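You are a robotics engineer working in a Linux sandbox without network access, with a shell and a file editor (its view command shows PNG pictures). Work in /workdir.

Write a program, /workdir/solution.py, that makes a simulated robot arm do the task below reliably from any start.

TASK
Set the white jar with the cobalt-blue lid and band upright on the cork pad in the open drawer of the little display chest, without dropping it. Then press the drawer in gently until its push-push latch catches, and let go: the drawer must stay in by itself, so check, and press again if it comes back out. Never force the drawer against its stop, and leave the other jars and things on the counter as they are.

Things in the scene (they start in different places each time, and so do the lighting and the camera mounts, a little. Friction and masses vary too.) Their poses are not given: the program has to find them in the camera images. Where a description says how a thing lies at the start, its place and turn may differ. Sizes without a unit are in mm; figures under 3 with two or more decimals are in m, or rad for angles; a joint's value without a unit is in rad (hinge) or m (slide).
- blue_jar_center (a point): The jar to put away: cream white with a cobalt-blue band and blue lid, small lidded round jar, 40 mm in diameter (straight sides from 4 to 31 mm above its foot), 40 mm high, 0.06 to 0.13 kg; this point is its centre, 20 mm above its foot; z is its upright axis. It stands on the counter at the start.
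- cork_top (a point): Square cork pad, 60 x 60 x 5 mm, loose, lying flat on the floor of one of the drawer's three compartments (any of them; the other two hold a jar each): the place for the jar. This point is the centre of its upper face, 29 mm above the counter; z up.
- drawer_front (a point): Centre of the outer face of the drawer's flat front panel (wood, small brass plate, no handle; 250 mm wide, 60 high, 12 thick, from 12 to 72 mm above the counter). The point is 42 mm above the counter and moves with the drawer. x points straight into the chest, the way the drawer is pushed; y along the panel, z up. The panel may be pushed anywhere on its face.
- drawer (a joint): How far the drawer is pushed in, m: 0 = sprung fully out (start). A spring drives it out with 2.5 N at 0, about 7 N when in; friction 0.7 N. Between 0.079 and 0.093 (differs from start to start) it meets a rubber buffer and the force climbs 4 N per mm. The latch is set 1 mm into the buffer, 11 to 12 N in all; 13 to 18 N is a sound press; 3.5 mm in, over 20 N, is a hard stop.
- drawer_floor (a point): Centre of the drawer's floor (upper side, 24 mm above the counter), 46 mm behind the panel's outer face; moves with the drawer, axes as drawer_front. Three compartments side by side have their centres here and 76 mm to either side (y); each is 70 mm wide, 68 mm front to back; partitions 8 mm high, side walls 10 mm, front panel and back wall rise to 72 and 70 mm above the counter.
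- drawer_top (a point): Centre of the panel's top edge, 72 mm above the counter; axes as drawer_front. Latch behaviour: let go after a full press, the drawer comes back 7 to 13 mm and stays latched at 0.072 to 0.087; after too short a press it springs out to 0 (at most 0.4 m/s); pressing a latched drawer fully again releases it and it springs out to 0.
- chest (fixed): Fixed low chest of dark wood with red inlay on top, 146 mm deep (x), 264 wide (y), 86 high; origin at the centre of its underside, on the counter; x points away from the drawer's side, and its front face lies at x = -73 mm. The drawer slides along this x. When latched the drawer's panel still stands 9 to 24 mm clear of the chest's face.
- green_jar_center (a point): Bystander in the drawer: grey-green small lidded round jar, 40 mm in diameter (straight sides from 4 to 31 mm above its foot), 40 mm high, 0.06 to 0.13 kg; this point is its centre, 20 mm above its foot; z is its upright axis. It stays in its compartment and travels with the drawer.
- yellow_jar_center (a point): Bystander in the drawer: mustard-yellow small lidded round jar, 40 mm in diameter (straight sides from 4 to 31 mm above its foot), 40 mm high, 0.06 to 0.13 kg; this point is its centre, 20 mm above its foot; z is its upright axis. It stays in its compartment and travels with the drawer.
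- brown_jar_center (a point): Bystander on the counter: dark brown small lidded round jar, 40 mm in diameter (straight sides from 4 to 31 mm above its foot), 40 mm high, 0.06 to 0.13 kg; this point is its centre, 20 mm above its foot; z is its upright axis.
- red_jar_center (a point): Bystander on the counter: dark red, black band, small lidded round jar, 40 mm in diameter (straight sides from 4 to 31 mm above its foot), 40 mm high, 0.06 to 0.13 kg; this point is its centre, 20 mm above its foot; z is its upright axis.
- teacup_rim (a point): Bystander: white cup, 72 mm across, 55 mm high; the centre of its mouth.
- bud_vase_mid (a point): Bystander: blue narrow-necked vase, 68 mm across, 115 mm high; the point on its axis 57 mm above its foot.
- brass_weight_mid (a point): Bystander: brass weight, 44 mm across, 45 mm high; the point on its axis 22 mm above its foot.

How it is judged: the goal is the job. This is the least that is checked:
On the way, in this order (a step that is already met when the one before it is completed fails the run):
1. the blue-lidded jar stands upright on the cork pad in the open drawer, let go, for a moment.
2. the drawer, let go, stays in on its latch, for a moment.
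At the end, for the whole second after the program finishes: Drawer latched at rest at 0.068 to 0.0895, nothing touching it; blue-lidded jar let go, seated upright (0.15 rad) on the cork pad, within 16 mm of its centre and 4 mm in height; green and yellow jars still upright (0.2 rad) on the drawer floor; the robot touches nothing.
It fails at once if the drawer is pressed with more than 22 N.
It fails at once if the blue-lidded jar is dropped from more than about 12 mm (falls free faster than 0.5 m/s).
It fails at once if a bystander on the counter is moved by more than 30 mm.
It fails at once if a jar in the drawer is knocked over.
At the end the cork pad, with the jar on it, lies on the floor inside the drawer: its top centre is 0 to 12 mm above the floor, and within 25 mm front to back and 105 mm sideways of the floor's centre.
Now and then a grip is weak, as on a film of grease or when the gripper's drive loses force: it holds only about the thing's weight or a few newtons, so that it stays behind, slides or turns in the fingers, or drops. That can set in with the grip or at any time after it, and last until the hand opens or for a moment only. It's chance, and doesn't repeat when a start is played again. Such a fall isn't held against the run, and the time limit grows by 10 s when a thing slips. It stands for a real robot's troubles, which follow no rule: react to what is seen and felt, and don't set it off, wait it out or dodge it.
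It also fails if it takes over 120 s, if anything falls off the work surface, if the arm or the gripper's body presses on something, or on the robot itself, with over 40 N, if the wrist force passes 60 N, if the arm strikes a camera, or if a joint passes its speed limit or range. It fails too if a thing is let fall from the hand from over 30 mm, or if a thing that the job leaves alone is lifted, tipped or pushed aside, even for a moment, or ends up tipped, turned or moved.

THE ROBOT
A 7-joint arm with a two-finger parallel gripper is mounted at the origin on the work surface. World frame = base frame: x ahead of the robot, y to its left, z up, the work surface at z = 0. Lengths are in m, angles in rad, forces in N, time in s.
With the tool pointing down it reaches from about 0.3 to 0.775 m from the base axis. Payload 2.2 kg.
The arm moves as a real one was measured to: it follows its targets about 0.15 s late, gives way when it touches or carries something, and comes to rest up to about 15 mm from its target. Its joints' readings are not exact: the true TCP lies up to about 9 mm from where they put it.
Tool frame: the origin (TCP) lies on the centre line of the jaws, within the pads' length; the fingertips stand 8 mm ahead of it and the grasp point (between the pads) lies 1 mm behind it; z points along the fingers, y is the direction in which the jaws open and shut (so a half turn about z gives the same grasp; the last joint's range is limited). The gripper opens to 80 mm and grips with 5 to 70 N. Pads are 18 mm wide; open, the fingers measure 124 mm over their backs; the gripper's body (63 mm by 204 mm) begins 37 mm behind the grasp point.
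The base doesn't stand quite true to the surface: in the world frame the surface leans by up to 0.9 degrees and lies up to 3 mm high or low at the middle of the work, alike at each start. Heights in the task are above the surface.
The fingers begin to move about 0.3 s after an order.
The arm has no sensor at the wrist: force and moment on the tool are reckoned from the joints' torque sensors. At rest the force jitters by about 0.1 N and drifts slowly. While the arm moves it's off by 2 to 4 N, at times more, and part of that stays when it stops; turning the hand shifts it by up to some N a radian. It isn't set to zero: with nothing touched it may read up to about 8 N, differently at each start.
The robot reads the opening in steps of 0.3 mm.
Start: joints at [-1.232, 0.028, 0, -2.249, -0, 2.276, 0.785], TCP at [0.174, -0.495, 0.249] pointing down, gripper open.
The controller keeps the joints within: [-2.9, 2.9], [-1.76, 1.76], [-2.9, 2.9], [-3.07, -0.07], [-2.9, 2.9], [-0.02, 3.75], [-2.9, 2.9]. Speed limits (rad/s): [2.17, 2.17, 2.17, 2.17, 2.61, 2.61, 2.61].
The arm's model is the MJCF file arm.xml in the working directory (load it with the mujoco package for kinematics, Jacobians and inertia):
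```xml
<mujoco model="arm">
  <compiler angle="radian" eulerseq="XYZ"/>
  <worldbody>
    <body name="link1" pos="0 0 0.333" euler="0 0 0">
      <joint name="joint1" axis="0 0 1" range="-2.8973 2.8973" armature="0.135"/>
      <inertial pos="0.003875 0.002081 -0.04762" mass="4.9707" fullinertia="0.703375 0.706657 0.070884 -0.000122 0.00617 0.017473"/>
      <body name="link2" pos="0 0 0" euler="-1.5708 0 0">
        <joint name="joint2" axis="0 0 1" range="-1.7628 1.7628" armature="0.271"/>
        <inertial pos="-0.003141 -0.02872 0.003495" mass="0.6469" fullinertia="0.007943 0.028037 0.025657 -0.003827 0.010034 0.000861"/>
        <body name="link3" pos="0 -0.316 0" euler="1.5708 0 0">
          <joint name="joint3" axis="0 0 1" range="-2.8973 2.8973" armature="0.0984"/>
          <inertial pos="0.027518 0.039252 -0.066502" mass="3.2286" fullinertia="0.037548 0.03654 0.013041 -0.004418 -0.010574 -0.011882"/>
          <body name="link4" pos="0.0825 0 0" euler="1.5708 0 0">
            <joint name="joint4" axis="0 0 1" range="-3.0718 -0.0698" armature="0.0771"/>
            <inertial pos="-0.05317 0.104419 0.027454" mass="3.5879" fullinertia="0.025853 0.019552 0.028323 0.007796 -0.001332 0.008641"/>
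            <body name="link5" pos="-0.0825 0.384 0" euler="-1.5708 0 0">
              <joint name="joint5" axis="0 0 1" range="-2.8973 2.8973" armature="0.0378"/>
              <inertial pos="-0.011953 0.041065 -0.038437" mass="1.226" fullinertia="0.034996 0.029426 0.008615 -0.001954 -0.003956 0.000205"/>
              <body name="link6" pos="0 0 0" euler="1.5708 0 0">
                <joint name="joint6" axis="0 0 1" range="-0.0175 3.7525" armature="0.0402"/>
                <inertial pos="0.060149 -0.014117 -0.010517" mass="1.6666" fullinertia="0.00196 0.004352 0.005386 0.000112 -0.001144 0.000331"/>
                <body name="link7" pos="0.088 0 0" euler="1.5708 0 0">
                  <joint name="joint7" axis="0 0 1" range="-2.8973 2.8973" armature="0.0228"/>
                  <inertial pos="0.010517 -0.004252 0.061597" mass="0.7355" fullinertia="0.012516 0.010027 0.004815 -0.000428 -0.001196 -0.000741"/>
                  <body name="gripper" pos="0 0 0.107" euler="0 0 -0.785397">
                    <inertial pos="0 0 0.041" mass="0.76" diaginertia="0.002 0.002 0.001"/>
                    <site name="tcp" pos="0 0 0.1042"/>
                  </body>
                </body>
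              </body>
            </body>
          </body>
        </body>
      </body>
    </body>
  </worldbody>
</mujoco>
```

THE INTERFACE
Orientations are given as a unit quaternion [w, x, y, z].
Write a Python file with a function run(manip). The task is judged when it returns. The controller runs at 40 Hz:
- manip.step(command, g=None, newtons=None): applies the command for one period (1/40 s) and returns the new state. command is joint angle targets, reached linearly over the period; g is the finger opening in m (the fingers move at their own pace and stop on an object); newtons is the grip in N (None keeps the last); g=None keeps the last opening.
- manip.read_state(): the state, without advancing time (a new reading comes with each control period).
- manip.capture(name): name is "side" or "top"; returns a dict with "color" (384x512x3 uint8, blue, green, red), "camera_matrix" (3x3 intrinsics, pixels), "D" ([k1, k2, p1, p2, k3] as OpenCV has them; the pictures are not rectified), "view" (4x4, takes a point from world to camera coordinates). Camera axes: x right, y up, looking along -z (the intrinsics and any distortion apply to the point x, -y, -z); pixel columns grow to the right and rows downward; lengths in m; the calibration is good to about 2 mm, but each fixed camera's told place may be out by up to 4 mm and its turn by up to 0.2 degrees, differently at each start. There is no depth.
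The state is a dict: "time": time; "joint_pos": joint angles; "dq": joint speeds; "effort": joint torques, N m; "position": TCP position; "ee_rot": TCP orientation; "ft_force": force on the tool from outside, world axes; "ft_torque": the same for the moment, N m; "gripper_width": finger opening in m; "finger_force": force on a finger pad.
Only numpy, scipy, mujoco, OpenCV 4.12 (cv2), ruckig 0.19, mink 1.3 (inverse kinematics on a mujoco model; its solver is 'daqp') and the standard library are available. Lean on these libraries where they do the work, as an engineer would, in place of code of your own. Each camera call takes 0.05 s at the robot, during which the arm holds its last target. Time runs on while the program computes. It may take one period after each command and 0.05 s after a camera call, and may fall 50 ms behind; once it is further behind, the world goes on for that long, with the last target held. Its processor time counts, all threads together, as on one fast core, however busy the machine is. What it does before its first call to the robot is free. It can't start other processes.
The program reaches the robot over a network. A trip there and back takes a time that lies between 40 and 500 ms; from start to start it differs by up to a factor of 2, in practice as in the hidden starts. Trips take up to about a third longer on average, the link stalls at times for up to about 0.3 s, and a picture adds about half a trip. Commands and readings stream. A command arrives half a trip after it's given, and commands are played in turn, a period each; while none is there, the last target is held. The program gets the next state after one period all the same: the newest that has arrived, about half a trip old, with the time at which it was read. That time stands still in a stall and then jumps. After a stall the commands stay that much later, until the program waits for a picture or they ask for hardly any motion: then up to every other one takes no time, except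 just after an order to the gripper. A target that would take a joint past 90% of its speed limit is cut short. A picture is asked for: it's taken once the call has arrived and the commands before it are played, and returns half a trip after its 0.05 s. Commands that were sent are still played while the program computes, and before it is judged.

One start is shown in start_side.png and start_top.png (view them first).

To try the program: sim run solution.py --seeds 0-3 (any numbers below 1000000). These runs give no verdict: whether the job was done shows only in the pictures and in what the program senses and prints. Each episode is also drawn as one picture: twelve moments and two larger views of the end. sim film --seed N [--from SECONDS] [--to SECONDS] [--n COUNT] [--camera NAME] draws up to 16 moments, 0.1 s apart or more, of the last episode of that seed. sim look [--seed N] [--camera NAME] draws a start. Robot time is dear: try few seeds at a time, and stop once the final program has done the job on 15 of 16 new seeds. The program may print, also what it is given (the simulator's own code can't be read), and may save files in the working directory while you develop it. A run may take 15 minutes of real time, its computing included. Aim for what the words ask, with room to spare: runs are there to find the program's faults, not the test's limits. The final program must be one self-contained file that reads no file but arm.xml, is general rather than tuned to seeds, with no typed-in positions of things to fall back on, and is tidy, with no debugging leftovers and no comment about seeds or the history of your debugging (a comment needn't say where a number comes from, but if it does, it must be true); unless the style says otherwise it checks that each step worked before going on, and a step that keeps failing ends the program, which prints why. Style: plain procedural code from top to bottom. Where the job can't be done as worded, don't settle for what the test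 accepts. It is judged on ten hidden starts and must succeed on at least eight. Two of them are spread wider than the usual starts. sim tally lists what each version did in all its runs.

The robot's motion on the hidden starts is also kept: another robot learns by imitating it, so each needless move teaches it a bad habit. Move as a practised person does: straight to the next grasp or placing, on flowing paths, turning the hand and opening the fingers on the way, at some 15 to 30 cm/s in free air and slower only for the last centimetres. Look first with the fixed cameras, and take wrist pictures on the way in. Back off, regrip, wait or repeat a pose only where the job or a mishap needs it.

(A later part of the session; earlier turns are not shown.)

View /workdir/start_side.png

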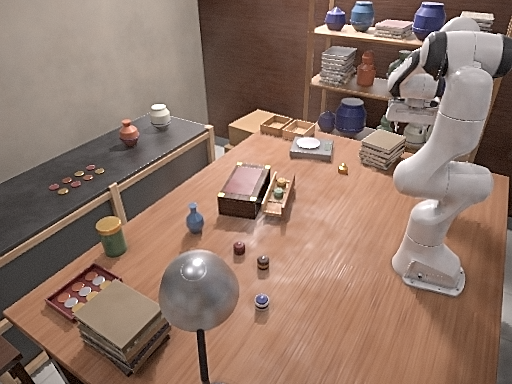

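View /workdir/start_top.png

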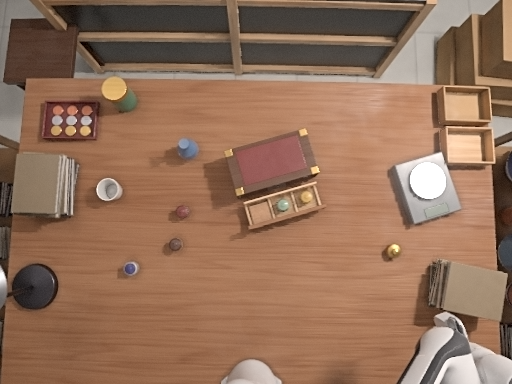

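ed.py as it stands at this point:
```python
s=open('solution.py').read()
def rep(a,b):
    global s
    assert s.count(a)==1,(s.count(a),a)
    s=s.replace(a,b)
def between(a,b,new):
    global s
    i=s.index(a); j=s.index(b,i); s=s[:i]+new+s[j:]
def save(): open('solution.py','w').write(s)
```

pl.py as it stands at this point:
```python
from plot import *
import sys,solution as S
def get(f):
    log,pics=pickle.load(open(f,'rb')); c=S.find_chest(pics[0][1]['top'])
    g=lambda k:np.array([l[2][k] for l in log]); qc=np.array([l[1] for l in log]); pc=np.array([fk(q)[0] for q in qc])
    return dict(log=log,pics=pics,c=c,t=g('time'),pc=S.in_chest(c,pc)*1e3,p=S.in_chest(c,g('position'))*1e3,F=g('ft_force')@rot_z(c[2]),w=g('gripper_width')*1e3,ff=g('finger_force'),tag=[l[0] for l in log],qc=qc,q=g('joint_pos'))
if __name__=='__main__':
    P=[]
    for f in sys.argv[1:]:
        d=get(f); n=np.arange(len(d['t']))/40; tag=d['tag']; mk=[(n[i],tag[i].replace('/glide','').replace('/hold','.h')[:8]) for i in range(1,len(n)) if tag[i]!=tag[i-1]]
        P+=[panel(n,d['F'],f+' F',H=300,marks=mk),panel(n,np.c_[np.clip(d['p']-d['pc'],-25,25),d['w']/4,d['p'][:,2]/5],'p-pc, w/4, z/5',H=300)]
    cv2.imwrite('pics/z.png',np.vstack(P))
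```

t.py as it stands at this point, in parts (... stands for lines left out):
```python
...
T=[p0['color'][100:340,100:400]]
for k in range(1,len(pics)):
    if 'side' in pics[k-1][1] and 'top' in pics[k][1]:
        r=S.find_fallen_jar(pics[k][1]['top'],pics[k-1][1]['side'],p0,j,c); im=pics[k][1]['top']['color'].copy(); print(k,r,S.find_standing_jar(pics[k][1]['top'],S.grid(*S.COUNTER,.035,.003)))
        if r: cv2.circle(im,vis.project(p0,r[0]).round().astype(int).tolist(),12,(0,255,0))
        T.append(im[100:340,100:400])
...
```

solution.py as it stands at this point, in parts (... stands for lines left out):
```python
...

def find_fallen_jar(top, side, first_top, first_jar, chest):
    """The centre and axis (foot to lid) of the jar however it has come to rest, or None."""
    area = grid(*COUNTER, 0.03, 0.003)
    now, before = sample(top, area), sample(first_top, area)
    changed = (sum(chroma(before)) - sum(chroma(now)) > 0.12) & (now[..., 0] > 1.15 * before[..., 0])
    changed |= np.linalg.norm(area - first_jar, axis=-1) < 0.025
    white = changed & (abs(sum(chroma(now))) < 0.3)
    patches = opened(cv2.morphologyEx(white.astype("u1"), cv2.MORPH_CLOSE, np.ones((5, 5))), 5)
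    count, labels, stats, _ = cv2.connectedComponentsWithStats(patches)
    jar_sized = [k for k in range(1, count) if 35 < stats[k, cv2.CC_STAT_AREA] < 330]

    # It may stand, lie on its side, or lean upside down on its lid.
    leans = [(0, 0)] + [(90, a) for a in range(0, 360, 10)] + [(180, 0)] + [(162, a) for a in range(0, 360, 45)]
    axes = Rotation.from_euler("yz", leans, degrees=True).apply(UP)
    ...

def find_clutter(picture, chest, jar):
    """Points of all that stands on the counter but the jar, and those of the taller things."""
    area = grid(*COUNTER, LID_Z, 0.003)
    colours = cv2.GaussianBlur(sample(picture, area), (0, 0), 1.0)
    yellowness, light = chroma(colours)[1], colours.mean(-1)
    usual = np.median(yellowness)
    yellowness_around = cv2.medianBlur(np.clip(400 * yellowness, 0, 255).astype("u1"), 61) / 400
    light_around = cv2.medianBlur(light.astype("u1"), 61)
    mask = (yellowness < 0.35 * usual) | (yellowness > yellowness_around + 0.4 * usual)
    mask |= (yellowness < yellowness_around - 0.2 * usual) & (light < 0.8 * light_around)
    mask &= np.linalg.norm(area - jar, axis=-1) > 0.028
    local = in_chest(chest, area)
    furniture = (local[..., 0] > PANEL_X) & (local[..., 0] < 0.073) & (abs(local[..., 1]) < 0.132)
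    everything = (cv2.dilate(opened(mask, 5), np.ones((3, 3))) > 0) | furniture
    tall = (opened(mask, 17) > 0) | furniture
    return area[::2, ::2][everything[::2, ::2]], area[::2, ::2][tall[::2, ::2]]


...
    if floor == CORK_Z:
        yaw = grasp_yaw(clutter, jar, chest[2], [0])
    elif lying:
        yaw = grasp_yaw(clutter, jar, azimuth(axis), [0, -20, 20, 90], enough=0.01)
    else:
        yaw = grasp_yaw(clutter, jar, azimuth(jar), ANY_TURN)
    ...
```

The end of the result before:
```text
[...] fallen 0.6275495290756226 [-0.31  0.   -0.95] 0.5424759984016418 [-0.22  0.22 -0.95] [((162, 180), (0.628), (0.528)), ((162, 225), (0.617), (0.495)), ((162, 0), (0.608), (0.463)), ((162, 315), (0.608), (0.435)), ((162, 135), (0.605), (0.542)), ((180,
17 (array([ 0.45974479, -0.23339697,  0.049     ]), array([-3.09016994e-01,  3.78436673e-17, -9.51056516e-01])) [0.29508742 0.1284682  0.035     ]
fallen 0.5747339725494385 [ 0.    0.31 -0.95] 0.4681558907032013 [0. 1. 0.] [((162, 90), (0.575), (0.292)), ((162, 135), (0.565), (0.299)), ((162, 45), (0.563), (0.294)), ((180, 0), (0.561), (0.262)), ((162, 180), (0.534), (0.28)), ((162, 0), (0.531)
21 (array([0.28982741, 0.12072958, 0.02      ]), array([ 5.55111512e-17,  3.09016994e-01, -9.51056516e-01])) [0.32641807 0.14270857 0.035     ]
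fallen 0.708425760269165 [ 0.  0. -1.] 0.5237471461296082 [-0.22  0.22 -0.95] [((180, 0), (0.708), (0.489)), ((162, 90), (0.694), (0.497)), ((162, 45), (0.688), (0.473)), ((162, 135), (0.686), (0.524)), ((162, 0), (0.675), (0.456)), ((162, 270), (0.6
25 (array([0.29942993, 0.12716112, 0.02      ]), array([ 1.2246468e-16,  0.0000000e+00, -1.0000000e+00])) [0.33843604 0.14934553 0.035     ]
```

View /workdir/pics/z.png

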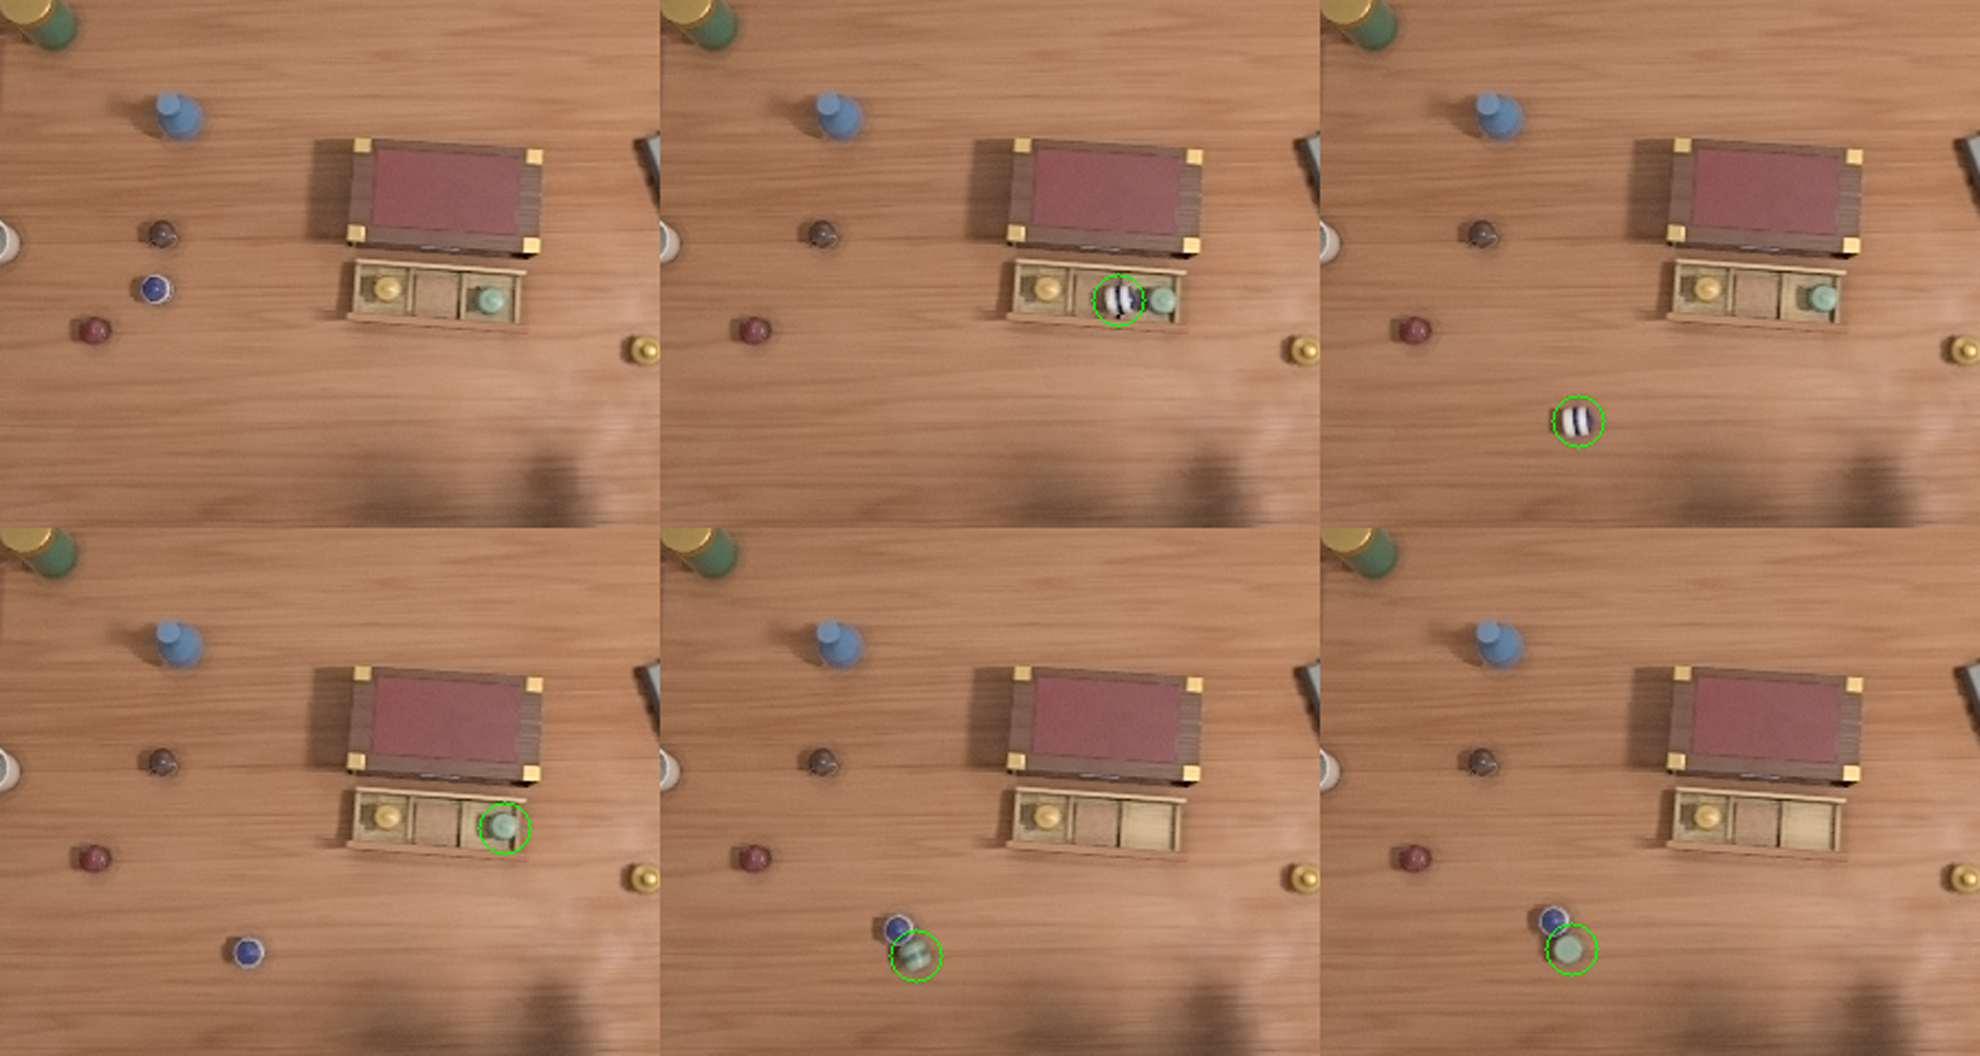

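```bash
cd /workdir; python - <<'E'
from ed import *
import re
between('''    area = grid(*COUNTER, 0.03, 0.003)
    now''','    patches = opened(','''    area = grid(*COUNTER, LID_Z, 0.003)
    lid = find_standing_jar(top, area)
    if lid is not None:
        lid = find_standing_jar(top, area + floor_under(chest, lid) * UP)
    if lid is not None:
        return lid - (LID_Z - 0.02) * UP, UP

    # Otherwise it is a jar-sized patch that has turned white, and is not the pale green jar.
    now, before = sample(top, area), sample(first_top, area)
    redness, yellowness = chroma(now)
    changed = (sum(chroma(before)) - redness - yellowness > 0.12) & (now[..., 0] > 1.15 * before[..., 0])
    changed |= np.linalg.norm(area - first_jar, axis=-1) < 0.025
    white = changed & (abs(redness + yellowness) < 0.3) & (redness > -0.02)
''')
rep('''    jar_sized = [k for k in range(1, count) if 35 < stats[k, cv2.CC_STAT_AREA] < 330]
''','''    jar_sized = [k for k in range(1, count) if 35 < stats[k, cv2.CC_STAT_AREA] < 330
                 and np.median(redness[labels == k]) > 0]
''')
rep('yaw = grasp_yaw(clutter, jar, azimuth(axis), [0, -20, 20, 90], enough=0.01)','''towards_foot = azimuth(jar) + azimuth(-axis @ rot_z(azimuth(jar)))
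        yaw = grasp_yaw(clutter, jar, towards_foot, [0, -20, 20, 90], enough=0.01)''')
import ed
ed.s=ed.s.replace('find_fallen_jar','find_lost_jar')
save()
E
cat > t.py <<'E'
from pl import *
import glob
for f in sorted(glob.glob('logs/*')):
    log,pics=pickle.load(open(f,'rb')); p0=pics[0][1]['top']; c=None
    for k in range(1,len(pics)):
        side=pics[k-1][1].get('side') if 'top' not in pics[k-1][1] else (pics[k][1].get('side') if k==len(pics)-1 and f[5:9] in('2007','2005','2004') else None)
        if side and 'top' in pics[k][1]:
            if c is None: c=S.find_chest(p0); j=S.find_standing_jar(p0,S.grid(*S.COUNTER,.035,.003))
            r=S.find_lost_jar(pics[k][1]['top'],side,p0,j,c); print('>',f,k,r and (r[0].round(3),r[1].round(2)))
E
python t.py | grep '>'
```

```bash
cd /workdir; cat solution.py | sed -n '1,330p'
```

```bash
cd /workdir; cat solution.py | sed -n '331,$p'
```

```text
> logs/2004866.pkl 2 (array([0.473, 0.394, 0.02 ]), array([-0.  , -0.31, -0.95]))
> logs/2005016.pkl 2 (array([0.432, 0.038, 0.02 ]), array([-0.34,  0.94,  0.  ]))
> logs/2005155.pkl 2 (array([0.481, 0.125, 0.02 ]), array([ 0.,  0., -1.]))
> logs/2007141.pkl 2 (array([0.573, 0.22 , 0.02 ]), array([0.17, 0.98, 0.  ]))
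> logs/2043938.pkl 4 (array([0.512, 0.026, 0.02 ]), array([0., 1., 0.]))
> logs/2043938.pkl 9 (array([0.356, 0.04 , 0.02 ]), array([0., 0., 1.]))
> logs/2044494.pkl 4 (array([0.332, 0.028, 0.02 ]), array([-0.5 ,  0.87,  0.  ]))
> logs/2044494.pkl 9 (array([0.182, 0.233, 0.02 ]), array([0., 0., 1.]))
> logs/2047203.pkl 4 (array([0.436, 0.007, 0.02 ]), array([0.34, 0.94, 0.  ]))
> logs/2047203.pkl 9 (array([ 0.245, -0.171,  0.02 ]), array([0.34, 0.94, 0.  ]))
> logs/2047203.pkl 14 (array([ 0.249, -0.164,  0.02 ]), array([0., 0., 1.]))
> logs/2068315.pkl 5 (array([0.457, 0.19 , 0.02 ]), array([0., 0., 1.]))
> logs/2087959.pkl 4 (array([0.473, 0.395, 0.02 ]), array([-0.  , -0.31, -0.95]))
> logs/2087959.pkl 8 (array([0.275, 0.241, 0.02 ]), array([-0.5 , -0.87,  0.  ]))
> logs/2087959.pkl 10 (array([0.275, 0.241, 0.02 ]), array([-0.5 , -0.87,  0.  ]))
> logs/2087959.pkl 14 (array([0.278, 0.23 , 0.02 ]), array([-0.5 , -0.87,  0.  ]))
> logs/2087959.pkl 16 (array([0.278, 0.23 , 0.02 ]), array([-0.5 , -0.87,  0.  ]))
> logs/2087959.pkl 20 (array([0.276, 0.23 , 0.02 ]), array([-0.5 , -0.87,  0.  ]))
> logs/2087959.pkl 22 (array([0.276, 0.23 , 0.02 ]), array([-0.5 , -0.87,  0.  ]))
> logs/2087959.pkl 26 (array([0.275, 0.23 , 0.02 ]), array([-0.5 , -0.87,  0.  ]))
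> logs/2087959.pkl 28 (array([0.274, 0.23 , 0.02 ]), array([-0.5 , -0.87,  0.  ]))
> logs/2106333.pkl 4 (array([0.465, 0.396, 0.02 ]), array([ 0.22, -0.22, -0.95]))
> logs/2106333.pkl 8 (array([0.283, 0.248, 0.02 ]), array([-0.5 , -0.87,  0.  ]))
> logs/2106333.pkl 10 (array([0.281, 0.25 , 0.02 ]), array([-0.5 , -0.87,  0.  ]))
> logs/2106333.pkl 14 (array([0.276, 0.24 , 0.02 ]), array([0., 0., 1.]))
> logs/2118087.pkl 5 (array([ 0.518, -0.014,  0.02 ]), array([-0.17, -0.98,  0.  ]))
> logs/2118087.pkl 7 (array([ 0.518, -0.014,  0.02 ]), array([-0.17, -0.98,  0.  ]))
> logs/2118087.pkl 11 (array([0.358, 0.042, 0.02 ]), array([0., 0., 1.]))
> logs/2124615.pkl 5 (array([ 0.461, -0.169,  0.049]), array([ 0.17, -0.98,  0.  ]))
> logs/2124615.pkl 7 (array([ 0.461, -0.169,  0.049]), array([ 0.17, -0.98,  0.  ]))
> logs/2124615.pkl 11 (array([0.296, 0.116, 0.02 ]), array([ 0.17, -0.98,  0.  ]))
> logs/2124615.pkl 13 (array([0.296, 0.116, 0.02 ]), array([ 0.17, -0.98,  0.  ]))
> logs/2124615.pkl 17 (array([0.295, 0.128, 0.02 ]), array([0., 0., 1.]))
> logs/2124615.pkl 21 (array([0.326, 0.143, 0.02 ]), array([0., 0., 1.]))
> logs/2124615.pkl 25 (array([0.338, 0.149, 0.02 ]), array([0., 0., 1.]))
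```

```text
"""Put the blue-lidded jar on the cork pad in the drawer, then press the drawer in until it latches.

The top camera finds the jar and the chest.  It also finds the dark round cap on the wrist, which
shows where the hand really is in the same picture as the thing it is going to.  The arm is soft
and its readings come late, so every contact is made slowly and with a bounded push.
Lengths are in m, angles in rad, forces in N.  A chest pose is (x, y, yaw).
"""
import cv2
import mink
import mujoco
import numpy as np
import ruckig
from scipy.optimize import least_squares
from scipy.spatial.transform import Rotation
from scipy.special import expit

DT = 1 / 40
UP = np.array([0.0, 0.0, 1.0])

COUNTER = (0.12, 0.84, -0.6, 0.6)  # the part that is searched: x from, x to, y from, y to

# The things, in the chest's frame with the drawer sprung out.
CHEST_TOP = 0.087
PANEL_X = -0.181
SLOT_X = -0.135
SLOT_YS = (-0.076, 0.0, 0.076)
CORK_Z = 0.029
LID_Z, LID_RADIUS = 0.035, 0.015
SHORTEST_STROKE, LONGEST_STROKE = 0.079, 0.093

# The hand.
CAP_BEHIND_TCP, CAP_TO_THE_RIGHT, CAP_RADIUS = 0.285, 0.0038, 0.0328
FINGER_HALF_WIDTH = 0.009
GRIP = 30.0

# How far the soft arm stays behind its target.
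DESCENT_GIVE = 0.0035  # towards the base, when it comes down
SPRING_GIVE = 0.007    # at least, against the drawer's spring
PRESS_GIVE = 0.033     # at most, in a sound press
OPEN_TO_PICK, OPEN_IN_DRAWER, OPEN_TO_RELEASE = 0.068, 0.058, 0.052

# Heights of the TCP, and speeds.
GRASP_Z, HOVER_Z, OVER_DRAWER_Z, CARRY_Z, PRESS_Z = 0.023, 0.075, 0.110, 0.135, 0.061
STANDOFF_X = PANEL_X - 0.06
FAST, NEAR, CREEP = 0.30, 0.12, 0.008
TURN_RATE = 1.0
RIGHTING_TILT = np.radians(65)  # as far as the hand can lean near the counter; the jar rocks the rest
ANY_TURN = range(-90, 90, 5)
TRIES = 4


class Failure(Exception):
    """A step that cannot be made to work; the message says why."""


# ---------------------------------------------------------------- geometry

def rot_z(angle):
    return Rotation.from_rotvec(angle * UP).as_matrix()


def on_chest(chest, points):
    """World coordinates of points given in the chest's frame."""
    return np.asarray(points) @ rot_z(chest[2]).T + [chest[0], chest[1], 0]


def in_chest(chest, points):
    """Chest coordinates of world points."""
    return (np.asarray(points) - [chest[0], chest[1], 0]) @ rot_z(chest[2])


def azimuth(point):
    return np.arctan2(point[1], point[0])


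def at_height(point, z):
    return np.array([point[0], point[1], z])


def floor_under(chest, point):
    """The height of what a thing at a point rests on: the drawer's pad, the chest or the counter."""
    x, y, _ = in_chest(chest, point)
    if abs(y) > 0.132 or not PANEL_X < x < 0.073:
        return 0.0
    return CORK_Z if x < -0.073 else CHEST_TOP


def grid(x0, x1, y0, y1, z, step):
    x, y = np.meshgrid(np.arange(x0, x1 + step / 2, step), np.arange(y0, y1 + step / 2, step),
                       indexing="ij")
    return np.stack([x, y, np.full_like(x, z)], -1)


# ---------------------------------------------------------------- seeing

def sample(picture, points):
    """The colours (blue, green, red) that a picture shows at a 2-D array of world points."""
    view, k = picture["view"], picture["camera_matrix"]
    local = points @ view[:3, :3].T + view[:3, 3]
    x, y = -local[..., 0] / local[..., 2], local[..., 1] / local[..., 2]
    k1, k2, p1, p2, k3 = picture["D"]
    r2 = x * x + y * y
    radial = 1 + r2 * (k1 + r2 * (k2 + r2 * k3))
    u = k[0, 0] * (x * radial + 2 * p1 * x * y + p2 * (r2 + 2 * x * x)) + k[0, 2]
    v = k[1, 1] * (y * radial + 2 * p2 * x * y + p1 * (r2 + 2 * y * y)) + k[1, 2]
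    return cv2.remap(picture["color"].astype("f4"), u.astype("f4"), v.astype("f4"), cv2.INTER_LINEAR)


def chroma(colours):
    """Log ratios red/green and green/blue, which hardly depend on light and shade."""
    blue, green, red = np.moveaxis(np.log(colours.astype("f4") + 10), -1, 0)
    return red - green, green - blue


def opened(mask, diameter):
    """The mask without its parts narrower than a diameter in cells."""
    disc = cv2.getStructuringElement(cv2.MORPH_ELLIPSE, (diameter, diameter))
    return cv2.morphologyEx(mask.astype("u1"), cv2.MORPH_OPEN, disc)


def chest_markings(points, blur):
    """Shares of dark wood, red inlay and brass corner at points on the chest's top."""
    x, y = points[..., 0], points[..., 1]
    inlay = expit((0.055 - abs(x - 0.005)) / blur) * expit((0.099 - abs(y)) / blur)
    brass = expit((abs(x) - 0.051) / blur) * expit((abs(y) - 0.109) / blur)
    return np.stack([1 - inlay - brass, inlay, brass], -1)


def find_chest(picture):
    """The chest's pose, or None: a coarse search for its top's markings, then a fine fit."""
    area = grid(0.3, 0.96, -0.6, 0.54, CHEST_TOP, 0.006)
    plan = cv2.merge(chroma(sample(picture, area)))
    window = grid(-0.12, 0.12, -0.156, 0.156, 0, 0.006)
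    wood_inlay_brass = np.array([[85, 88, 112], [80, 78, 140], [105, 165, 195]])
    counter = (95, 120, 165)
    best, pose = 0.45, None
    for yaw in np.radians(np.arange(-60, 61, 6)):
        local = window @ rot_z(yaw)
        template = chest_markings(local, 0.002) @ wood_inlay_brass
        template[(abs(local[..., 0]) > 0.073) | (abs(local[..., 1]) > 0.132)] = counter
        match = cv2.matchTemplate(plan, cv2.merge(chroma(template)), cv2.TM_CCOEFF_NORMED)
        _, score, _, (j, i) = cv2.minMaxLoc(match)
        if score > best:
            best, pose = score, [*area[i + window.shape[0] // 2, j + window.shape[1] // 2, :2], yaw]
    if pose is None:
        return None

    def misfit(pose, points, colours, blur):
        shares = chest_markings(in_chest(pose, points), blur)
        return (shares @ np.linalg.solve(shares.T @ shares, shares.T @ colours) - colours).ravel()

    for blur in (0.002, 0.001):
        points = on_chest(pose, grid(-0.069, 0.069, -0.1275, 0.1275, CHEST_TOP, 0.003))
        data = (points.reshape(-1, 3), sample(picture, points).reshape(-1, 3), blur)
        pose = least_squares(misfit, pose, args=data, x_scale=[1, 1, 8], max_nfev=5, xtol=1e-4).x
    return pose


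def find_empty_slot(picture, chest):
    """The y of the compartment that holds neither the green nor the yellow jar, or None."""
    patches = [on_chest(chest, grid(SLOT_X - 0.01, SLOT_X + 0.01, y - 0.01, y + 0.01, 0.06, 0.002))
               for y in SLOT_YS]
    tints = np.array([np.median(chroma(sample(picture, patch)), (1, 2)) for patch in patches])
    green = tints[:, 0].argmin()
    empty, yellow = sorted({0, 1, 2} - {green}, key=lambda i: tints[i, 1] - tints[i, 0])
    if tints[empty, 0] - tints[green, 0] < 0.12 or tints[yellow, 1] - tints[empty, 1] < 0.04:
        return None
    return SLOT_YS[empty]


def fit_disc(picture, guess, axes, radius, reach):
    """Fit a dark disc with a bright rim, lying in the x-y plane of axes within reach of guess.

    Returns its centre and the share of its outline that was seen.
    """
    angles = np.linspace(0, 2 * np.pi, 60, endpoint=False)
    spokes = np.c_[np.cos(angles), np.sin(angles), 0 * angles] @ axes.T
    centres = guess + grid(-reach, reach, -reach, reach, 0, 0.002).reshape(-1, 1, 3)
    outside, inside = (sample(picture, centres + spokes * r)[..., 2]
                       for r in (radius + 0.002, radius - 0.003))
    centre = centres[np.clip(outside - inside, -40, 60).mean(1).argmax(), 0]

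    radii = radius + np.linspace(-0.005, 0.005, 41)
    profiles = sample(picture, centre + spokes[:, None] * radii[:, None])[..., 2]
    rise = profiles[:, 8:] - profiles[:, :-8]
    sharp = rise.max(1) > 15
    if sharp.sum() < 12:
        return centre, 0.0
    edges = radii[4:-4][rise.argmax(1)][sharp]
    fit = least_squares(lambda p: np.r_[spokes[sharp, :2] @ p[:2] + radius + p[2] - edges, 2 * p[2]],
                        np.zeros(3), loss="cauchy", f_scale=0.0007)
    return centre + [*fit.x[:2], 0], np.sum(abs(fit.fun[:-1]) < 0.0015) / len(angles)


def cobalt_points(picture, area):
    """The points of the largest cobalt-blue patch in a grid of world points, if there is one."""
    redness, yellowness = chroma(sample(picture, area))
    cobalt = np.minimum(-redness - yellowness, redness - yellowness) > 0.18
    _, labels = cv2.connectedComponents(cobalt.astype("u1"))
    sizes = np.bincount(labels.ravel())[1:]
    if sizes.max(initial=0) < 10:
        return np.empty((0, 3))
    return area[labels == 1 + sizes.argmax()]


def find_standing_jar(picture, area):
    """The centre of the upright jar's lid in a grid of world points at the lid's height, or None."""
    blue = cobalt_points(picture, area)
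    if len(blue) == 0:
        return None
    lid, outline = fit_disc(picture, blue.mean(0), np.eye(3), LID_RADIUS, 0.006)
    return lid if outline > 0.6 else None


def jar_surface():
    """Points on the jar about its centre, their normals, and which are blue rather than white."""
    corners = np.array([(0, 0), (17, 0), (20, 4), (20, 31), (15, 35), (12, 38), (0, 40)]) / 1000
    along = np.linspace(0, len(corners) - 1, 150)
    radius, height = (np.interp(along, range(len(corners)), values)[:, None] for values in corners.T)
    angle = np.linspace(0, 2 * np.pi, 100, endpoint=False)
    points = np.stack([radius * np.cos(angle), radius * np.sin(angle), height - 0.02 + 0 * angle], -1)
    normals = np.cross(np.gradient(points, axis=1), np.gradient(points, axis=0))
    blue = ((height > 0.016) & (height < 0.023)) | (height > 0.0345)
    return points.reshape(-1, 3), normals.reshape(-1, 3), np.repeat(blue.ravel(), len(angle))


def match_jar(picture, guess, axes):
    """For each direction of the jar's axis, how well it fits the picture near a guess, and where."""
    sight = np.linalg.inv(picture["view"])[:3, 3] - guess
    frame = Rotation.align_vectors([sight], [UP])[0].as_matrix()
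    cell, size = 0.0015, 45
    area = guess + grid(-0.048, 0.048, -0.048, 0.048, 0, cell) @ frame.T
    colours = sample(picture, area)
    warmth, light = sum(chroma(colours)), np.log(colours[..., 1] + 30)
    unlike_wood = np.clip((np.median(warmth) - warmth) / 0.3, 0, 1)
    light -= np.median(light)
    seen = cv2.merge([np.where(light > 0, light, light * unlike_wood), 0.25 * unlike_wood])  # no shadows
    white, blue, wood = np.array([(0.45, 0.25), (-0.45, 0.25), (0.0, 0.0)])
    points, normals, is_blue = jar_surface()
    scores, centres = [], []
    for axis in axes:
        turn = frame.T @ Rotation.align_vectors([axis], [UP])[0].as_matrix()
        facing = normals @ turn[2] > 0
        i, j = np.round(points[facing] @ turn[:2].T / cell).astype(int).T + size // 2
        template = np.tile(wood, (size, size, 1)).astype("f4")
        template[i, j] = np.where(is_blue[facing, None], blue, white)
        match = cv2.matchTemplate(seen, cv2.GaussianBlur(template, (0, 0), 0.8), cv2.TM_CCOEFF_NORMED)
        _, score, _, (j, i) = cv2.minMaxLoc(match)
        found = area[i + size // 2, j + size // 2]
        scores.append(score)
        centres.append(found + sight * (guess[2] - found[2]) / sight[2])
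    return np.array(scores), np.array(centres)


def find_lost_jar(top, side, first_top, first_jar, chest):
    """The centre and axis (foot to lid) of the jar however it has come to rest, or None."""
    area = grid(*COUNTER, LID_Z, 0.003)
    lid = find_standing_jar(top, area)
    if lid is not None:
        lid = find_standing_jar(top, area + floor_under(chest, lid) * UP)
    if lid is not None:
        return lid - (LID_Z - 0.02) * UP, UP

    # Otherwise it is a jar-sized patch that has turned white, and is not the pale green jar.
    now, before = sample(top, area), sample(first_top, area)
    redness, yellowness = chroma(now)
    changed = (sum(chroma(before)) - redness - yellowness > 0.12) & (now[..., 0] > 1.15 * before[..., 0])
    changed |= np.linalg.norm(area - first_jar, axis=-1) < 0.025
    white = changed & (abs(redness + yellowness) < 0.3) & (redness > -0.02)
    patches = opened(cv2.morphologyEx(white.astype("u1"), cv2.MORPH_CLOSE, np.ones((5, 5))), 5)
    count, labels, stats, _ = cv2.connectedComponentsWithStats(patches)
    jar_sized = [k for k in range(1, count) if 35 < stats[k, cv2.CC_STAT_AREA] < 330
                 and np.median(redness[labels == k]) > 0]

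    # It may stand, lie on its side, or lean upside down on its lid.
    leans = [(0, 0)] + [(90, a) for a in range(0, 360, 10)] + [(180, 0)] + [(162, a) for a in range(0, 360, 45)]
    axes = Rotation.from_euler("yz", leans, degrees=True).apply(UP)
    best_score, best = 0.55, None
    for k in sorted(jar_sized, key=lambda k: abs(stats[k, cv2.CC_STAT_AREA] - 150))[:4]:
        guess = area[labels == k].mean(0)
        scores, centres = match_jar(top, at_height(guess, floor_under(chest, guess) + 0.02), axes)
        if scores.max() > best_score:
            best_score, best = scores.max(), (scores, centres)
    if best is None:
        return None
    scores, centres = best
    side_scores, _ = match_jar(side, centres[scores.argmax()], axes)
    print("fallen", scores.max(), axes[scores.argmax()].round(2), side_scores.max(), axes[side_scores.argmax()].round(2), [(leans[i], round(scores[i], 3), round(side_scores[i], 3)) for i in np.argsort(-scores)[:6]])
    if side_scores.max() > 0.65:
        scores = scores + 0.5 * side_scores
    return centres[scores.argmax()], axes[scores.argmax()]


def drawer_is_out(picture, chest):
    """Whether the blue or the green jar shows where only the open drawer can have it."""
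    outside = on_chest(chest, grid(PANEL_X + 0.012, -0.11, -0.11, 0.11, 0.06, 0.003))
    redness, yellowness = chroma(sample(picture, outside))
    green = opened((redness < -0.03) & (yellowness > 0.06), 5)
    return green.any() or len(cobalt_points(picture, outside)) > 0


def find_clutter(picture, chest, jar):
    """Points of all that stands on the counter but the jar, and those of the taller things."""
    area = grid(*COUNTER, LID_Z, 0.003)
    colours = cv2.GaussianBlur(sample(picture, area), (0, 0), 1.0)
    yellowness, light = chroma(colours)[1], colours.mean(-1)
    usual = np.median(yellowness)
    yellowness_around = cv2.medianBlur(np.clip(400 * yellowness, 0, 255).astype("u1"), 61) / 400
    light_around = cv2.medianBlur(light.astype("u1"), 61)
    mask = (yellowness < 0.35 * usual) | (yellowness > yellowness_around + 0.4 * usual)
    mask |= (yellowness < yellowness_around - 0.2 * usual) & (light < 0.8 * light_around)
    mask &= np.linalg.norm(area - jar, axis=-1) > 0.028
    local = in_chest(chest, area)
    furniture = (local[..., 0] > PANEL_X) & (local[..., 0] < 0.073) & (abs(local[..., 1]) < 0.132)
    everything = (cv2.dilate(opened(mask, 5), np.ones((3, 3))) > 0) | furniture
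    tall = (opened(mask, 17) > 0) | furniture
    return area[::2, ::2][everything[::2, ::2]], area[::2, ::2][tall[::2, ::2]]


def gap_to_box(points, centre, yaw, half_sizes):
    """The least distance, seen from above, from some points to a rectangle."""
    local = abs((points - centre) @ rot_z(yaw))[:, :2]
    return np.linalg.norm(np.maximum(local - half_sizes, 0), axis=1).min(initial=1.0)


def room_for_hand(clutter, jar, yaw):
    """The least gap that the open fingers and the hand's body leave to the clutter."""
    everything, tall = clutter
    return min(gap_to_box(everything, jar, yaw, (0.011, OPEN_TO_PICK / 2 + 0.022)),
               gap_to_box(tall, jar, yaw, (0.0315, 0.102)))
```

```text


# ---------------------------------------------------------------- moving

def connect(manip):
    """Everything the motion functions keep between calls."""
    model = mujoco.MjModel.from_xml_path("arm.xml")
    configuration = mink.Configuration(model)
    hand_task = mink.FrameTask("tcp", "site", position_cost=1.0, orientation_cost=0.5)
    posture_task = mink.PostureTask(model, cost=[0, 0, 0.05, 0, 0.05, 0, 0])
    posture_task.set_target(np.zeros(model.nq))
    state = manip.read_state()
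    configuration.update(state["joint_pos"])
    pointing = Rotation.from_quat(state["ee_rot"], scalar_first=True).as_matrix()
    return {
        "manip": manip, "state": state, "configuration": configuration,
        "tasks": [hand_task, posture_task], "limits": [mink.ConfigurationLimit(model, min_distance_from_limits=0.06)],
        "target": state["position"].copy(), "yaw": azimuth(pointing[:, 0]),
        "tilt": 0.0, "home": state["position"].copy(),
        "sag": np.zeros(3),   # TCP reading minus target, at rest
        "bias": np.zeros(3),  # TCP as the camera has it minus its reading
    }


def command(robot, target, opening=None):
    """Send the hand to a target for one period.  It points down, but for its tilt towards the base."""
    lean = Rotation.from_rotvec(robot["tilt"] * rot_z(azimuth(target))[:, 1]).as_matrix()
    axes = lean @ rot_z(robot["yaw"]) @ np.diag([1.0, -1.0, -1.0])
    robot["tasks"][0].set_target(mink.SE3.from_rotation_and_translation(mink.SO3.from_matrix(axes), target))
    for _ in range(2):
        velocity = mink.solve_ik(robot["configuration"], robot["tasks"], DT, "daqp", damping=1e-6,
                                 limits=robot["limits"])
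        robot["configuration"].integrate_inplace(velocity, DT)
    robot["target"] = target
    robot["state"] = robot["manip"].step(robot["configuration"].q, opening, GRIP)


def hold(robot, seconds, opening=None, until=None):
    """Keep still for a time, or until a condition on the state is met; says whether it was."""
    for _ in range(round(seconds / DT)):
        command(robot, robot["target"], opening)
        if until and until(robot["state"]):
            return True
    return False


def aim(robot, point):
    """The target that brings the TCP to a point found with the camera."""
    return point - robot["bias"] - robot["sag"]


def aim_down(robot, point):
    """Likewise at the end of a descent, where the joints' friction holds the hand a little inwards."""
    outward = rot_z(azimuth(point))[:, 0]
    return aim(robot, point) + (robot["sag"] @ outward + DESCENT_GIVE) * outward


def rounded_path(corners, radius):
    """Closely spaced points along a polyline whose corners are cut by parabolas."""
    points = [corners[0]]
    u = np.linspace(0, 1, 40)[:, None]
    legs = np.diff(corners, axis=0)
    lengths = np.linalg.norm(legs, axis=1) + 1e-9
    spare = lengths / 2
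    spare[[0, -1]] = lengths[[0, -1]] * 0.9
    for i in range(1, len(corners) - 1):
        before = corners[i] - legs[i - 1] / lengths[i - 1] * min(radius, spare[i - 1])
        after = corners[i] + legs[i] / lengths[i] * min(radius, spare[i])
        points.extend((1 - u) ** 2 * before + 2 * u * (1 - u) * corners[i] + u ** 2 * after)
    return np.array([*points, corners[-1]])


def glide(robot, waypoints, speed, yaw=None, tilt=None, opening=None, radius=0.1, end_speed=0.0,
          turn=(0.0, 0.85), abort=None):
    """Move the target smoothly through waypoints, turning the hand over a share of the way.

    Brakes along the path and returns False if abort(state) comes true.
    """
    path = rounded_path(np.array([robot["target"], *waypoints]), radius)
    along = np.r_[0, np.cumsum(np.linalg.norm(np.diff(path, axis=0), axis=1))]
    length = along[-1] + 1e-6
    angles = np.array([robot["yaw"], robot["tilt"]])
    swing = np.array([angles[0] if yaw is None else yaw, angles[1] if tilt is None else tilt]) - angles
    wrist_swing = max(*abs(swing), abs(swing[0] - azimuth(path[-1]) + azimuth(path[0])), 1e-9)
    turning_speed = TURN_RATE * length * (turn[1] - turn[0]) / wrist_swing

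    generator, now, out = ruckig.Ruckig(1, DT), ruckig.InputParameter(1), ruckig.OutputParameter(1)
    now.target_position, now.target_velocity = [length], [end_speed]
    now.max_velocity, now.max_acceleration, now.max_jerk = [min(speed, turning_speed)], [0.6], [3.0]
    finished, aborted = False, False
    while not finished:
        finished = generator.update(now, out) != ruckig.Result.Working
        out.pass_to_input(now)
        covered = out.new_position[0]
        share = np.clip((covered / length - turn[0]) / (turn[1] - turn[0]), 0, 1)
        robot["yaw"], robot["tilt"] = angles + swing * share ** 2 * (3 - 2 * share)
        command(robot, np.array([np.interp(covered, along, axis) for axis in path.T]), opening)
        if abort and not aborted and abort(robot["state"]):
            aborted = True
            now.control_interface, now.target_velocity = ruckig.ControlInterface.Velocity, [0.0]
    return not aborted


def at_rest(state):
    return abs(state["dq"]).max() < 0.04


def look(robot):
    """A top picture with the arm at rest; updates how far the hand is from where it was sent."""
    hold(robot, 0.2)
    picture = robot["manip"].capture("top")
    robot["state"] = robot["manip"].read_state()
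    if not at_rest(robot["state"]):
        hold(robot, 0.6, until=at_rest)
    state = robot["state"]
    robot["sag"] = state["position"] - robot["target"]
    axes = Rotation.from_quat(state["ee_rot"], scalar_first=True).as_matrix()
    right = rot_z(azimuth(state["position"])) @ [0, -1, 0]
    expected = state["position"] - CAP_BEHIND_TCP * axes[:, 2] + CAP_TO_THE_RIGHT * right
    cap, outline = fit_disc(picture, expected, axes, CAP_RADIUS, 0.02)
    print("look", state["time"], (robot["sag"]*1e3).round(1), ((cap-expected)*1e3).round(1), outline)
    if outline > 0.4 and robot["tilt"] == 0:
        robot["bias"] = cap - expected
    return picture


def reachable_yaws(yaw, point):
    """Those half turns from a yaw that keep the last joint well inside its range at a point."""
    yaws = yaw + np.pi * np.arange(-2, 3)
    return yaws[abs(np.pi / 4 + azimuth(point) - yaws) < 2.7]


def nearest_yaw(robot, yaw, point):
    return min(reachable_yaws(yaw, point), key=lambda other: abs(other - robot["yaw"]))


def jar_lost(state):
    return state["gripper_width"] < 0.02


# ---------------------------------------------------------------- the job

def survey(robot):
    """The first picture, the chest's pose and the y of the compartment with the cork pad."""
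    for _ in range(TRIES):
        picture = robot["manip"].capture("top")
        chest = find_chest(picture)
        slot_y = None if chest is None else find_empty_slot(picture, chest)
        if slot_y is not None:
            return picture, chest, slot_y
    raise Failure("the chest and its empty compartment cannot be made out")


def grasp_yaw(clutter, jar, wanted, turns, enough=0.02):
    """Of some turns (degrees) from a wanted yaw, the yaw with enough room that turns least."""
    clutter = [points[np.linalg.norm(points - jar, axis=1) < 0.15] for points in clutter]
    merits = {yaw: min(room_for_hand(clutter, jar, yaw), enough) - 0.003 * abs(turn) - 0.001 * abs(yaw - wanted)
              for turn in np.radians(turns) for yaw in reachable_yaws(wanted + turn, jar)}
    return max(merits, key=merits.get)


def free_spot(clutter, jar):
    """A place near the base, and near the jar, with room for the hand to lean outwards."""
    def merit(spot):
        outward = rot_z(azimuth(spot))[:, 0]
        gap = min(gap_to_box(clutter[0], spot + 0.04 * outward, azimuth(spot), (0.08, 0.105)),
                  gap_to_box(clutter[0], spot + 0.18 * outward, azimuth(spot), (0.07, 0.065)))
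        return min(gap, 0.03) - 0.02 * np.linalg.norm(spot - jar)

    return max((rot_z(angle) @ [reach, 0, 0] for reach in (0.32, 0.34, 0.36)
                for angle in np.arange(-0.6, 1.05, 0.1)), key=merit)


def swing_to(robot, point, yaw, opening):
    """Travel above the things, in an arc around the base, and come down to a point."""
    above = at_height(point, max(point[2], 0.15))
    lift = [at_height(robot["target"], 0.15)] if robot["target"][2] < 0.1 else []
    middle = ([robot["target"], *lift][-1] + above) / 2
    reach = 0.33 + 0.06 * abs(azimuth(point) - azimuth(robot["target"]))
    middle[:2] *= max(1.0, reach / np.linalg.norm(middle[:2]))
    glide(robot, [*lift, middle, above, point], FAST, yaw, 0.0, opening, radius=0.25,
          turn=(0.2 * len(lift), 0.85))


def pick(robot, jar, yaw, floor):
    """Take hold of the jar; returns the TCP's height above the floor, or None if it is not held."""
    opening = OPEN_IN_DRAWER if floor == CORK_Z else OPEN_TO_PICK
    swing_to(robot, at_height(jar, floor + HOVER_Z), yaw, opening)
    look(robot)
    grasp = aim_down(robot, at_height(jar, floor + GRASP_Z))
    glide(robot, [grasp + 0.035 * UP, grasp], NEAR)
    for _ in range(TRIES):
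        hold(robot, 2.0, 0.0, until=lambda state: state["finger_force"] > GRIP / 2 or jar_lost(state))
        state = robot["state"]
        print("grasp", state["time"], ((state["position"]+robot["bias"]-at_height(jar,0))*1e3).round(1), state["gripper_width"], state["finger_force"])
        if state["finger_force"] > GRIP / 2 and not jar_lost(state):
            return state["position"][2] - floor
        let_go(robot, opening)
        if jar_lost(state):
            break
    return None


def let_go(robot, opening):
    if not hold(robot, 3.0, opening, until=lambda state: state["gripper_width"] > opening - 0.005):
        raise Failure("the fingers do not open")


def carry(robot, point, yaw):
    """Lift the jar and bring it to a point; says whether it is still in the hand."""
    waypoints = [at_height(robot["target"], CARRY_Z), at_height(point, CARRY_Z), point]
    return glide(robot, waypoints, FAST, yaw, radius=0.06, turn=(0.2, 0.9), abort=jar_lost)


def set_down(robot, point, opening):
    """Lower the TCP to about a point, on until the jar is borne, and let go; False if it is gone before."""
    look(robot)
    if jar_lost(robot["state"]):
        return False
    if robot["state"]["gripper_width"] < 0.037:  # slid down, and hangs by its shoulder
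        point = point + 0.016 * UP
    free = robot["state"]["ft_force"][2]
    seat = aim_down(robot, point)
    glide(robot, [seat + 0.04 * UP, seat], NEAR, end_speed=CREEP, abort=jar_lost)
    states = []
    while robot["target"][2] > seat[2] - 0.022 and not jar_lost(robot["state"]):
        command(robot, robot["target"] - CREEP * DT * UP)
        states.append(robot["state"])
        recent = [state for state in states if state["time"] > states[-1]["time"] - 0.13]
        stopped = len(recent) >= 4 and 0.07 < recent[-1]["time"] - recent[0]["time"] and \
            np.ptp([state["position"][2] for state in recent]) < 0.0006
        if stopped and min(state["ft_force"][2] for state in recent) > free + 3.0:
            break
    print("seat", robot["state"]["time"], ((robot["state"]["position"]+robot["bias"]-point)*1e3).round(1), (robot["target"]-seat)[2])
    # Take the load off as the fingers open, or the soft arm would spring down.
    unloaded = at_height(robot["target"], robot["state"]["position"][2] - robot["sag"][2])
    glide(robot, [unloaded], NEAR, opening=opening)
    let_go(robot, opening)
    return True


def go_in_front(robot, chest):
    """Lift the fingers over the drawer's panel and bring them down in front of it."""
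    front = aim(robot, on_chest(chest, [STANDOFF_X, 0, PRESS_Z]))
    waypoints = [at_height(robot["target"], max(robot["target"][2], 0.12)), at_height(front, 0.12), front]
    glide(robot, waypoints, 0.25, nearest_yaw(robot, chest[2], front), radius=0.04)


def place_jar(robot, chest, pad, clutter, jar):
    """Move the standing jar to the pad; says whether it got as far as letting go there."""
    floor = floor_under(chest, jar)
    turns = [0] if floor == CORK_Z else ANY_TURN
    grip_height = pick(robot, jar, grasp_yaw(clutter, jar, chest[2], turns), floor)
    return (grip_height is not None
            and carry(robot, at_height(pad, OVER_DRAWER_Z), nearest_yaw(robot, chest[2], pad))
            and set_down(robot, pad + grip_height * UP, OPEN_TO_RELEASE))


def turn_jar(robot, chest, clutter, spot, jar, axis):
    """Give a fallen jar a quarter turn at a free spot: from its lid to its side, or on to its foot.

    One that lies where the fingers cannot get across it is only brought to the spot.
    """
    floor = floor_under(chest, jar)
    lying = abs(axis[2]) < 0.5
    if floor == CORK_Z:
        yaw = grasp_yaw(clutter, jar, chest[2], [0])
    elif lying:
        towards_foot = azimuth(jar) + azimuth(-axis @ rot_z(azimuth(jar)))
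        yaw = grasp_yaw(clutter, jar, towards_foot, [0, -20, 20, 90], enough=0.01)
    else:
        yaw = grasp_yaw(clutter, jar, azimuth(jar), ANY_TURN)
    lid_ahead = axis @ rot_z(yaw)[:, 0] if lying else -1.0
    if pick(robot, jar, yaw, floor) is None:
        return
    tilt = RIGHTING_TILT if abs(lid_ahead) > 0.8 else 0.0
    lid_inward = azimuth(spot) + np.pi * (lid_ahead > 0)
    if not carry(robot, at_height(spot, CARRY_Z - 0.01), lid_inward if tilt else nearest_yaw(robot, yaw, spot)):
        return
    glide(robot, [at_height(spot, HOVER_Z)], NEAR, tilt=tilt)
    set_down(robot, at_height(spot, GRASP_Z), OPEN_TO_PICK)
    back = robot["target"] + 0.06 * (rot_z(azimuth(spot)) @ [np.sin(tilt), 0, np.cos(tilt)])
    glide(robot, [back, at_height(back, 0.16)], NEAR, tilt=0.0, turn=(0.3, 1.0))


def search_for_jar(robot, first_picture, first_jar, chest):
    """With the arm out of the way, find where the jar has come to rest: picture, centre, axis."""
    home = robot["home"]
    swing_to(robot, home, azimuth(home), OPEN_TO_PICK)
    earlier = None
    for _ in range(2 * TRIES):
        side, top = robot["manip"].capture("side"), robot["manip"].capture("top")
        found = find_lost_jar(top, side, first_picture, first_jar, chest)
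        if found:
            centre, axis = found
            may_roll = abs(axis[2]) < 0.5
            if not may_roll or (earlier is not None and np.linalg.norm(centre - earlier) < 0.004):
                return top, centre, axis
            earlier = centre
    raise Failure("the jar got away and cannot be found at rest")


def put_jar_away(robot, first_picture, chest, slot_y):
    """Set the jar on the pad, fetching it again if it gets away; ends in front of the panel."""
    pad = on_chest(chest, [SLOT_X, slot_y, CORK_Z])
    counter = grid(*COUNTER, LID_Z, 0.003)
    compartment = pad + grid(-0.033, 0.033, -0.036, 0.036, LID_Z, 0.003) @ rot_z(chest[2]).T

    def on_pad(point):
        return point is not None and np.linalg.norm((point - pad)[:2]) < 0.011

    first_jar = find_standing_jar(first_picture, counter)
    if first_jar is None:
        raise Failure("no jar with a blue lid stands on the counter")
    clutter = first_clutter = find_clutter(first_picture, chest, first_jar)
    jar, axis = first_jar, UP
    for _ in range(TRIES + 1):
        if axis[2] < 0.9:
            turn_jar(robot, chest, clutter, free_spot(first_clutter, jar), jar, axis)
        elif on_pad(jar) or place_jar(robot, chest, pad, clutter, jar):
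            go_in_front(robot, chest)
            jar = find_standing_jar(look(robot), compartment)
            print("placed", None if jar is None else ((jar - pad) @ rot_z(chest[2]) * 1e3).round(1))
            if on_pad(jar):
                return
            if jar is not None:
                print("The jar stands off the pad's centre: moving it.")
                continue
        elif robot["target"][2] > HOVER_Z:
            jar = find_standing_jar(look(robot), counter)
            if jar is not None and floor_under(chest, jar) == 0:
                print("The jar slipped out and stands on the counter: taking it again.")
                clutter = first_clutter
                continue
        print("The jar is not on the pad: looking for it.")
        picture, jar, axis = search_for_jar(robot, first_picture, first_jar, chest)
        clutter = find_clutter(picture, chest, at_height(jar, LID_Z))
    raise Failure("the jar could not be set on the pad")


def press(robot, chest, extra_force):
    """Push the drawer home and into its buffer until the force has risen so much, then draw back."""
    inward = rot_z(chest[2])[:, 0]
    stroke = inward + 0.06 * UP  # the soft arm dips as it pushes, so it is aimed uphill
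    touch = aim(robot, on_chest(chest, [PANEL_X - FINGER_HALF_WIDTH, 0, PRESS_Z]))
    free = -robot["state"]["ft_force"] @ inward

    def pushing(state):
        return -state["ft_force"] @ inward - free

    glide(robot, [touch + (SHORTEST_STROKE + SPRING_GIVE) * stroke], 0.08, end_speed=CREEP,
          abort=lambda state: pushing(state) > 14)

    # The force reading has an offset that wanders, so the buffer is told by the rise over what
    # was read a little further out.  Readings are late: the push slows down as the force climbs.
    depths, forces, rise = [], [], 0.0
    while (rise < extra_force and pushing(robot["state"]) < 18
           and (robot["target"] - touch) @ inward < LONGEST_STROKE + PRESS_GIVE):
        speed = CREEP * np.clip((extra_force - rise) / 4, 0.4, 1.0)
        command(robot, robot["target"] + speed * DT * stroke)
        depths.append(robot["state"]["position"] @ inward)
        forces.append(pushing(robot["state"]))
        behind = depths[-1] - np.array(depths)
        on_spring = np.array(forces)[(behind > 0.004) & (behind < 0.016)]
        rise = np.mean(forces[-3:]) - np.median(on_spring) if len(on_spring) >= 3 else 0.0
    hold(robot, 0.3)
    print("press", round(rise, 1), round((robot["target"] - touch) @ inward, 4), np.median(on_spring), len(on_spring))
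    glide(robot, [aim(robot, on_chest(chest, [STANDOFF_X, 0, PRESS_Z + 0.015]))], 0.15)


def latch_drawer(robot, chest):
    """Press until the drawer stays in, a little more firmly after each miss."""
    for attempt in range(TRIES):
        press(robot, chest, 5.8 + 0.4 * attempt)
        if not drawer_is_out(look(robot), chest):
            return
        print("The drawer came back out.")
    raise Failure("the drawer does not stay in")


def run(manip):
    cv2.setNumThreads(1)
    robot = connect(manip)
    try:
        picture, chest, slot_y = survey(robot)
        put_jar_away(robot, picture, chest, slot_y)
        latch_drawer(robot, chest)
        print("Done: the jar is on the pad and the drawer is latched.")
    except Failure as failure:
        print("Stopped:", failure)
```

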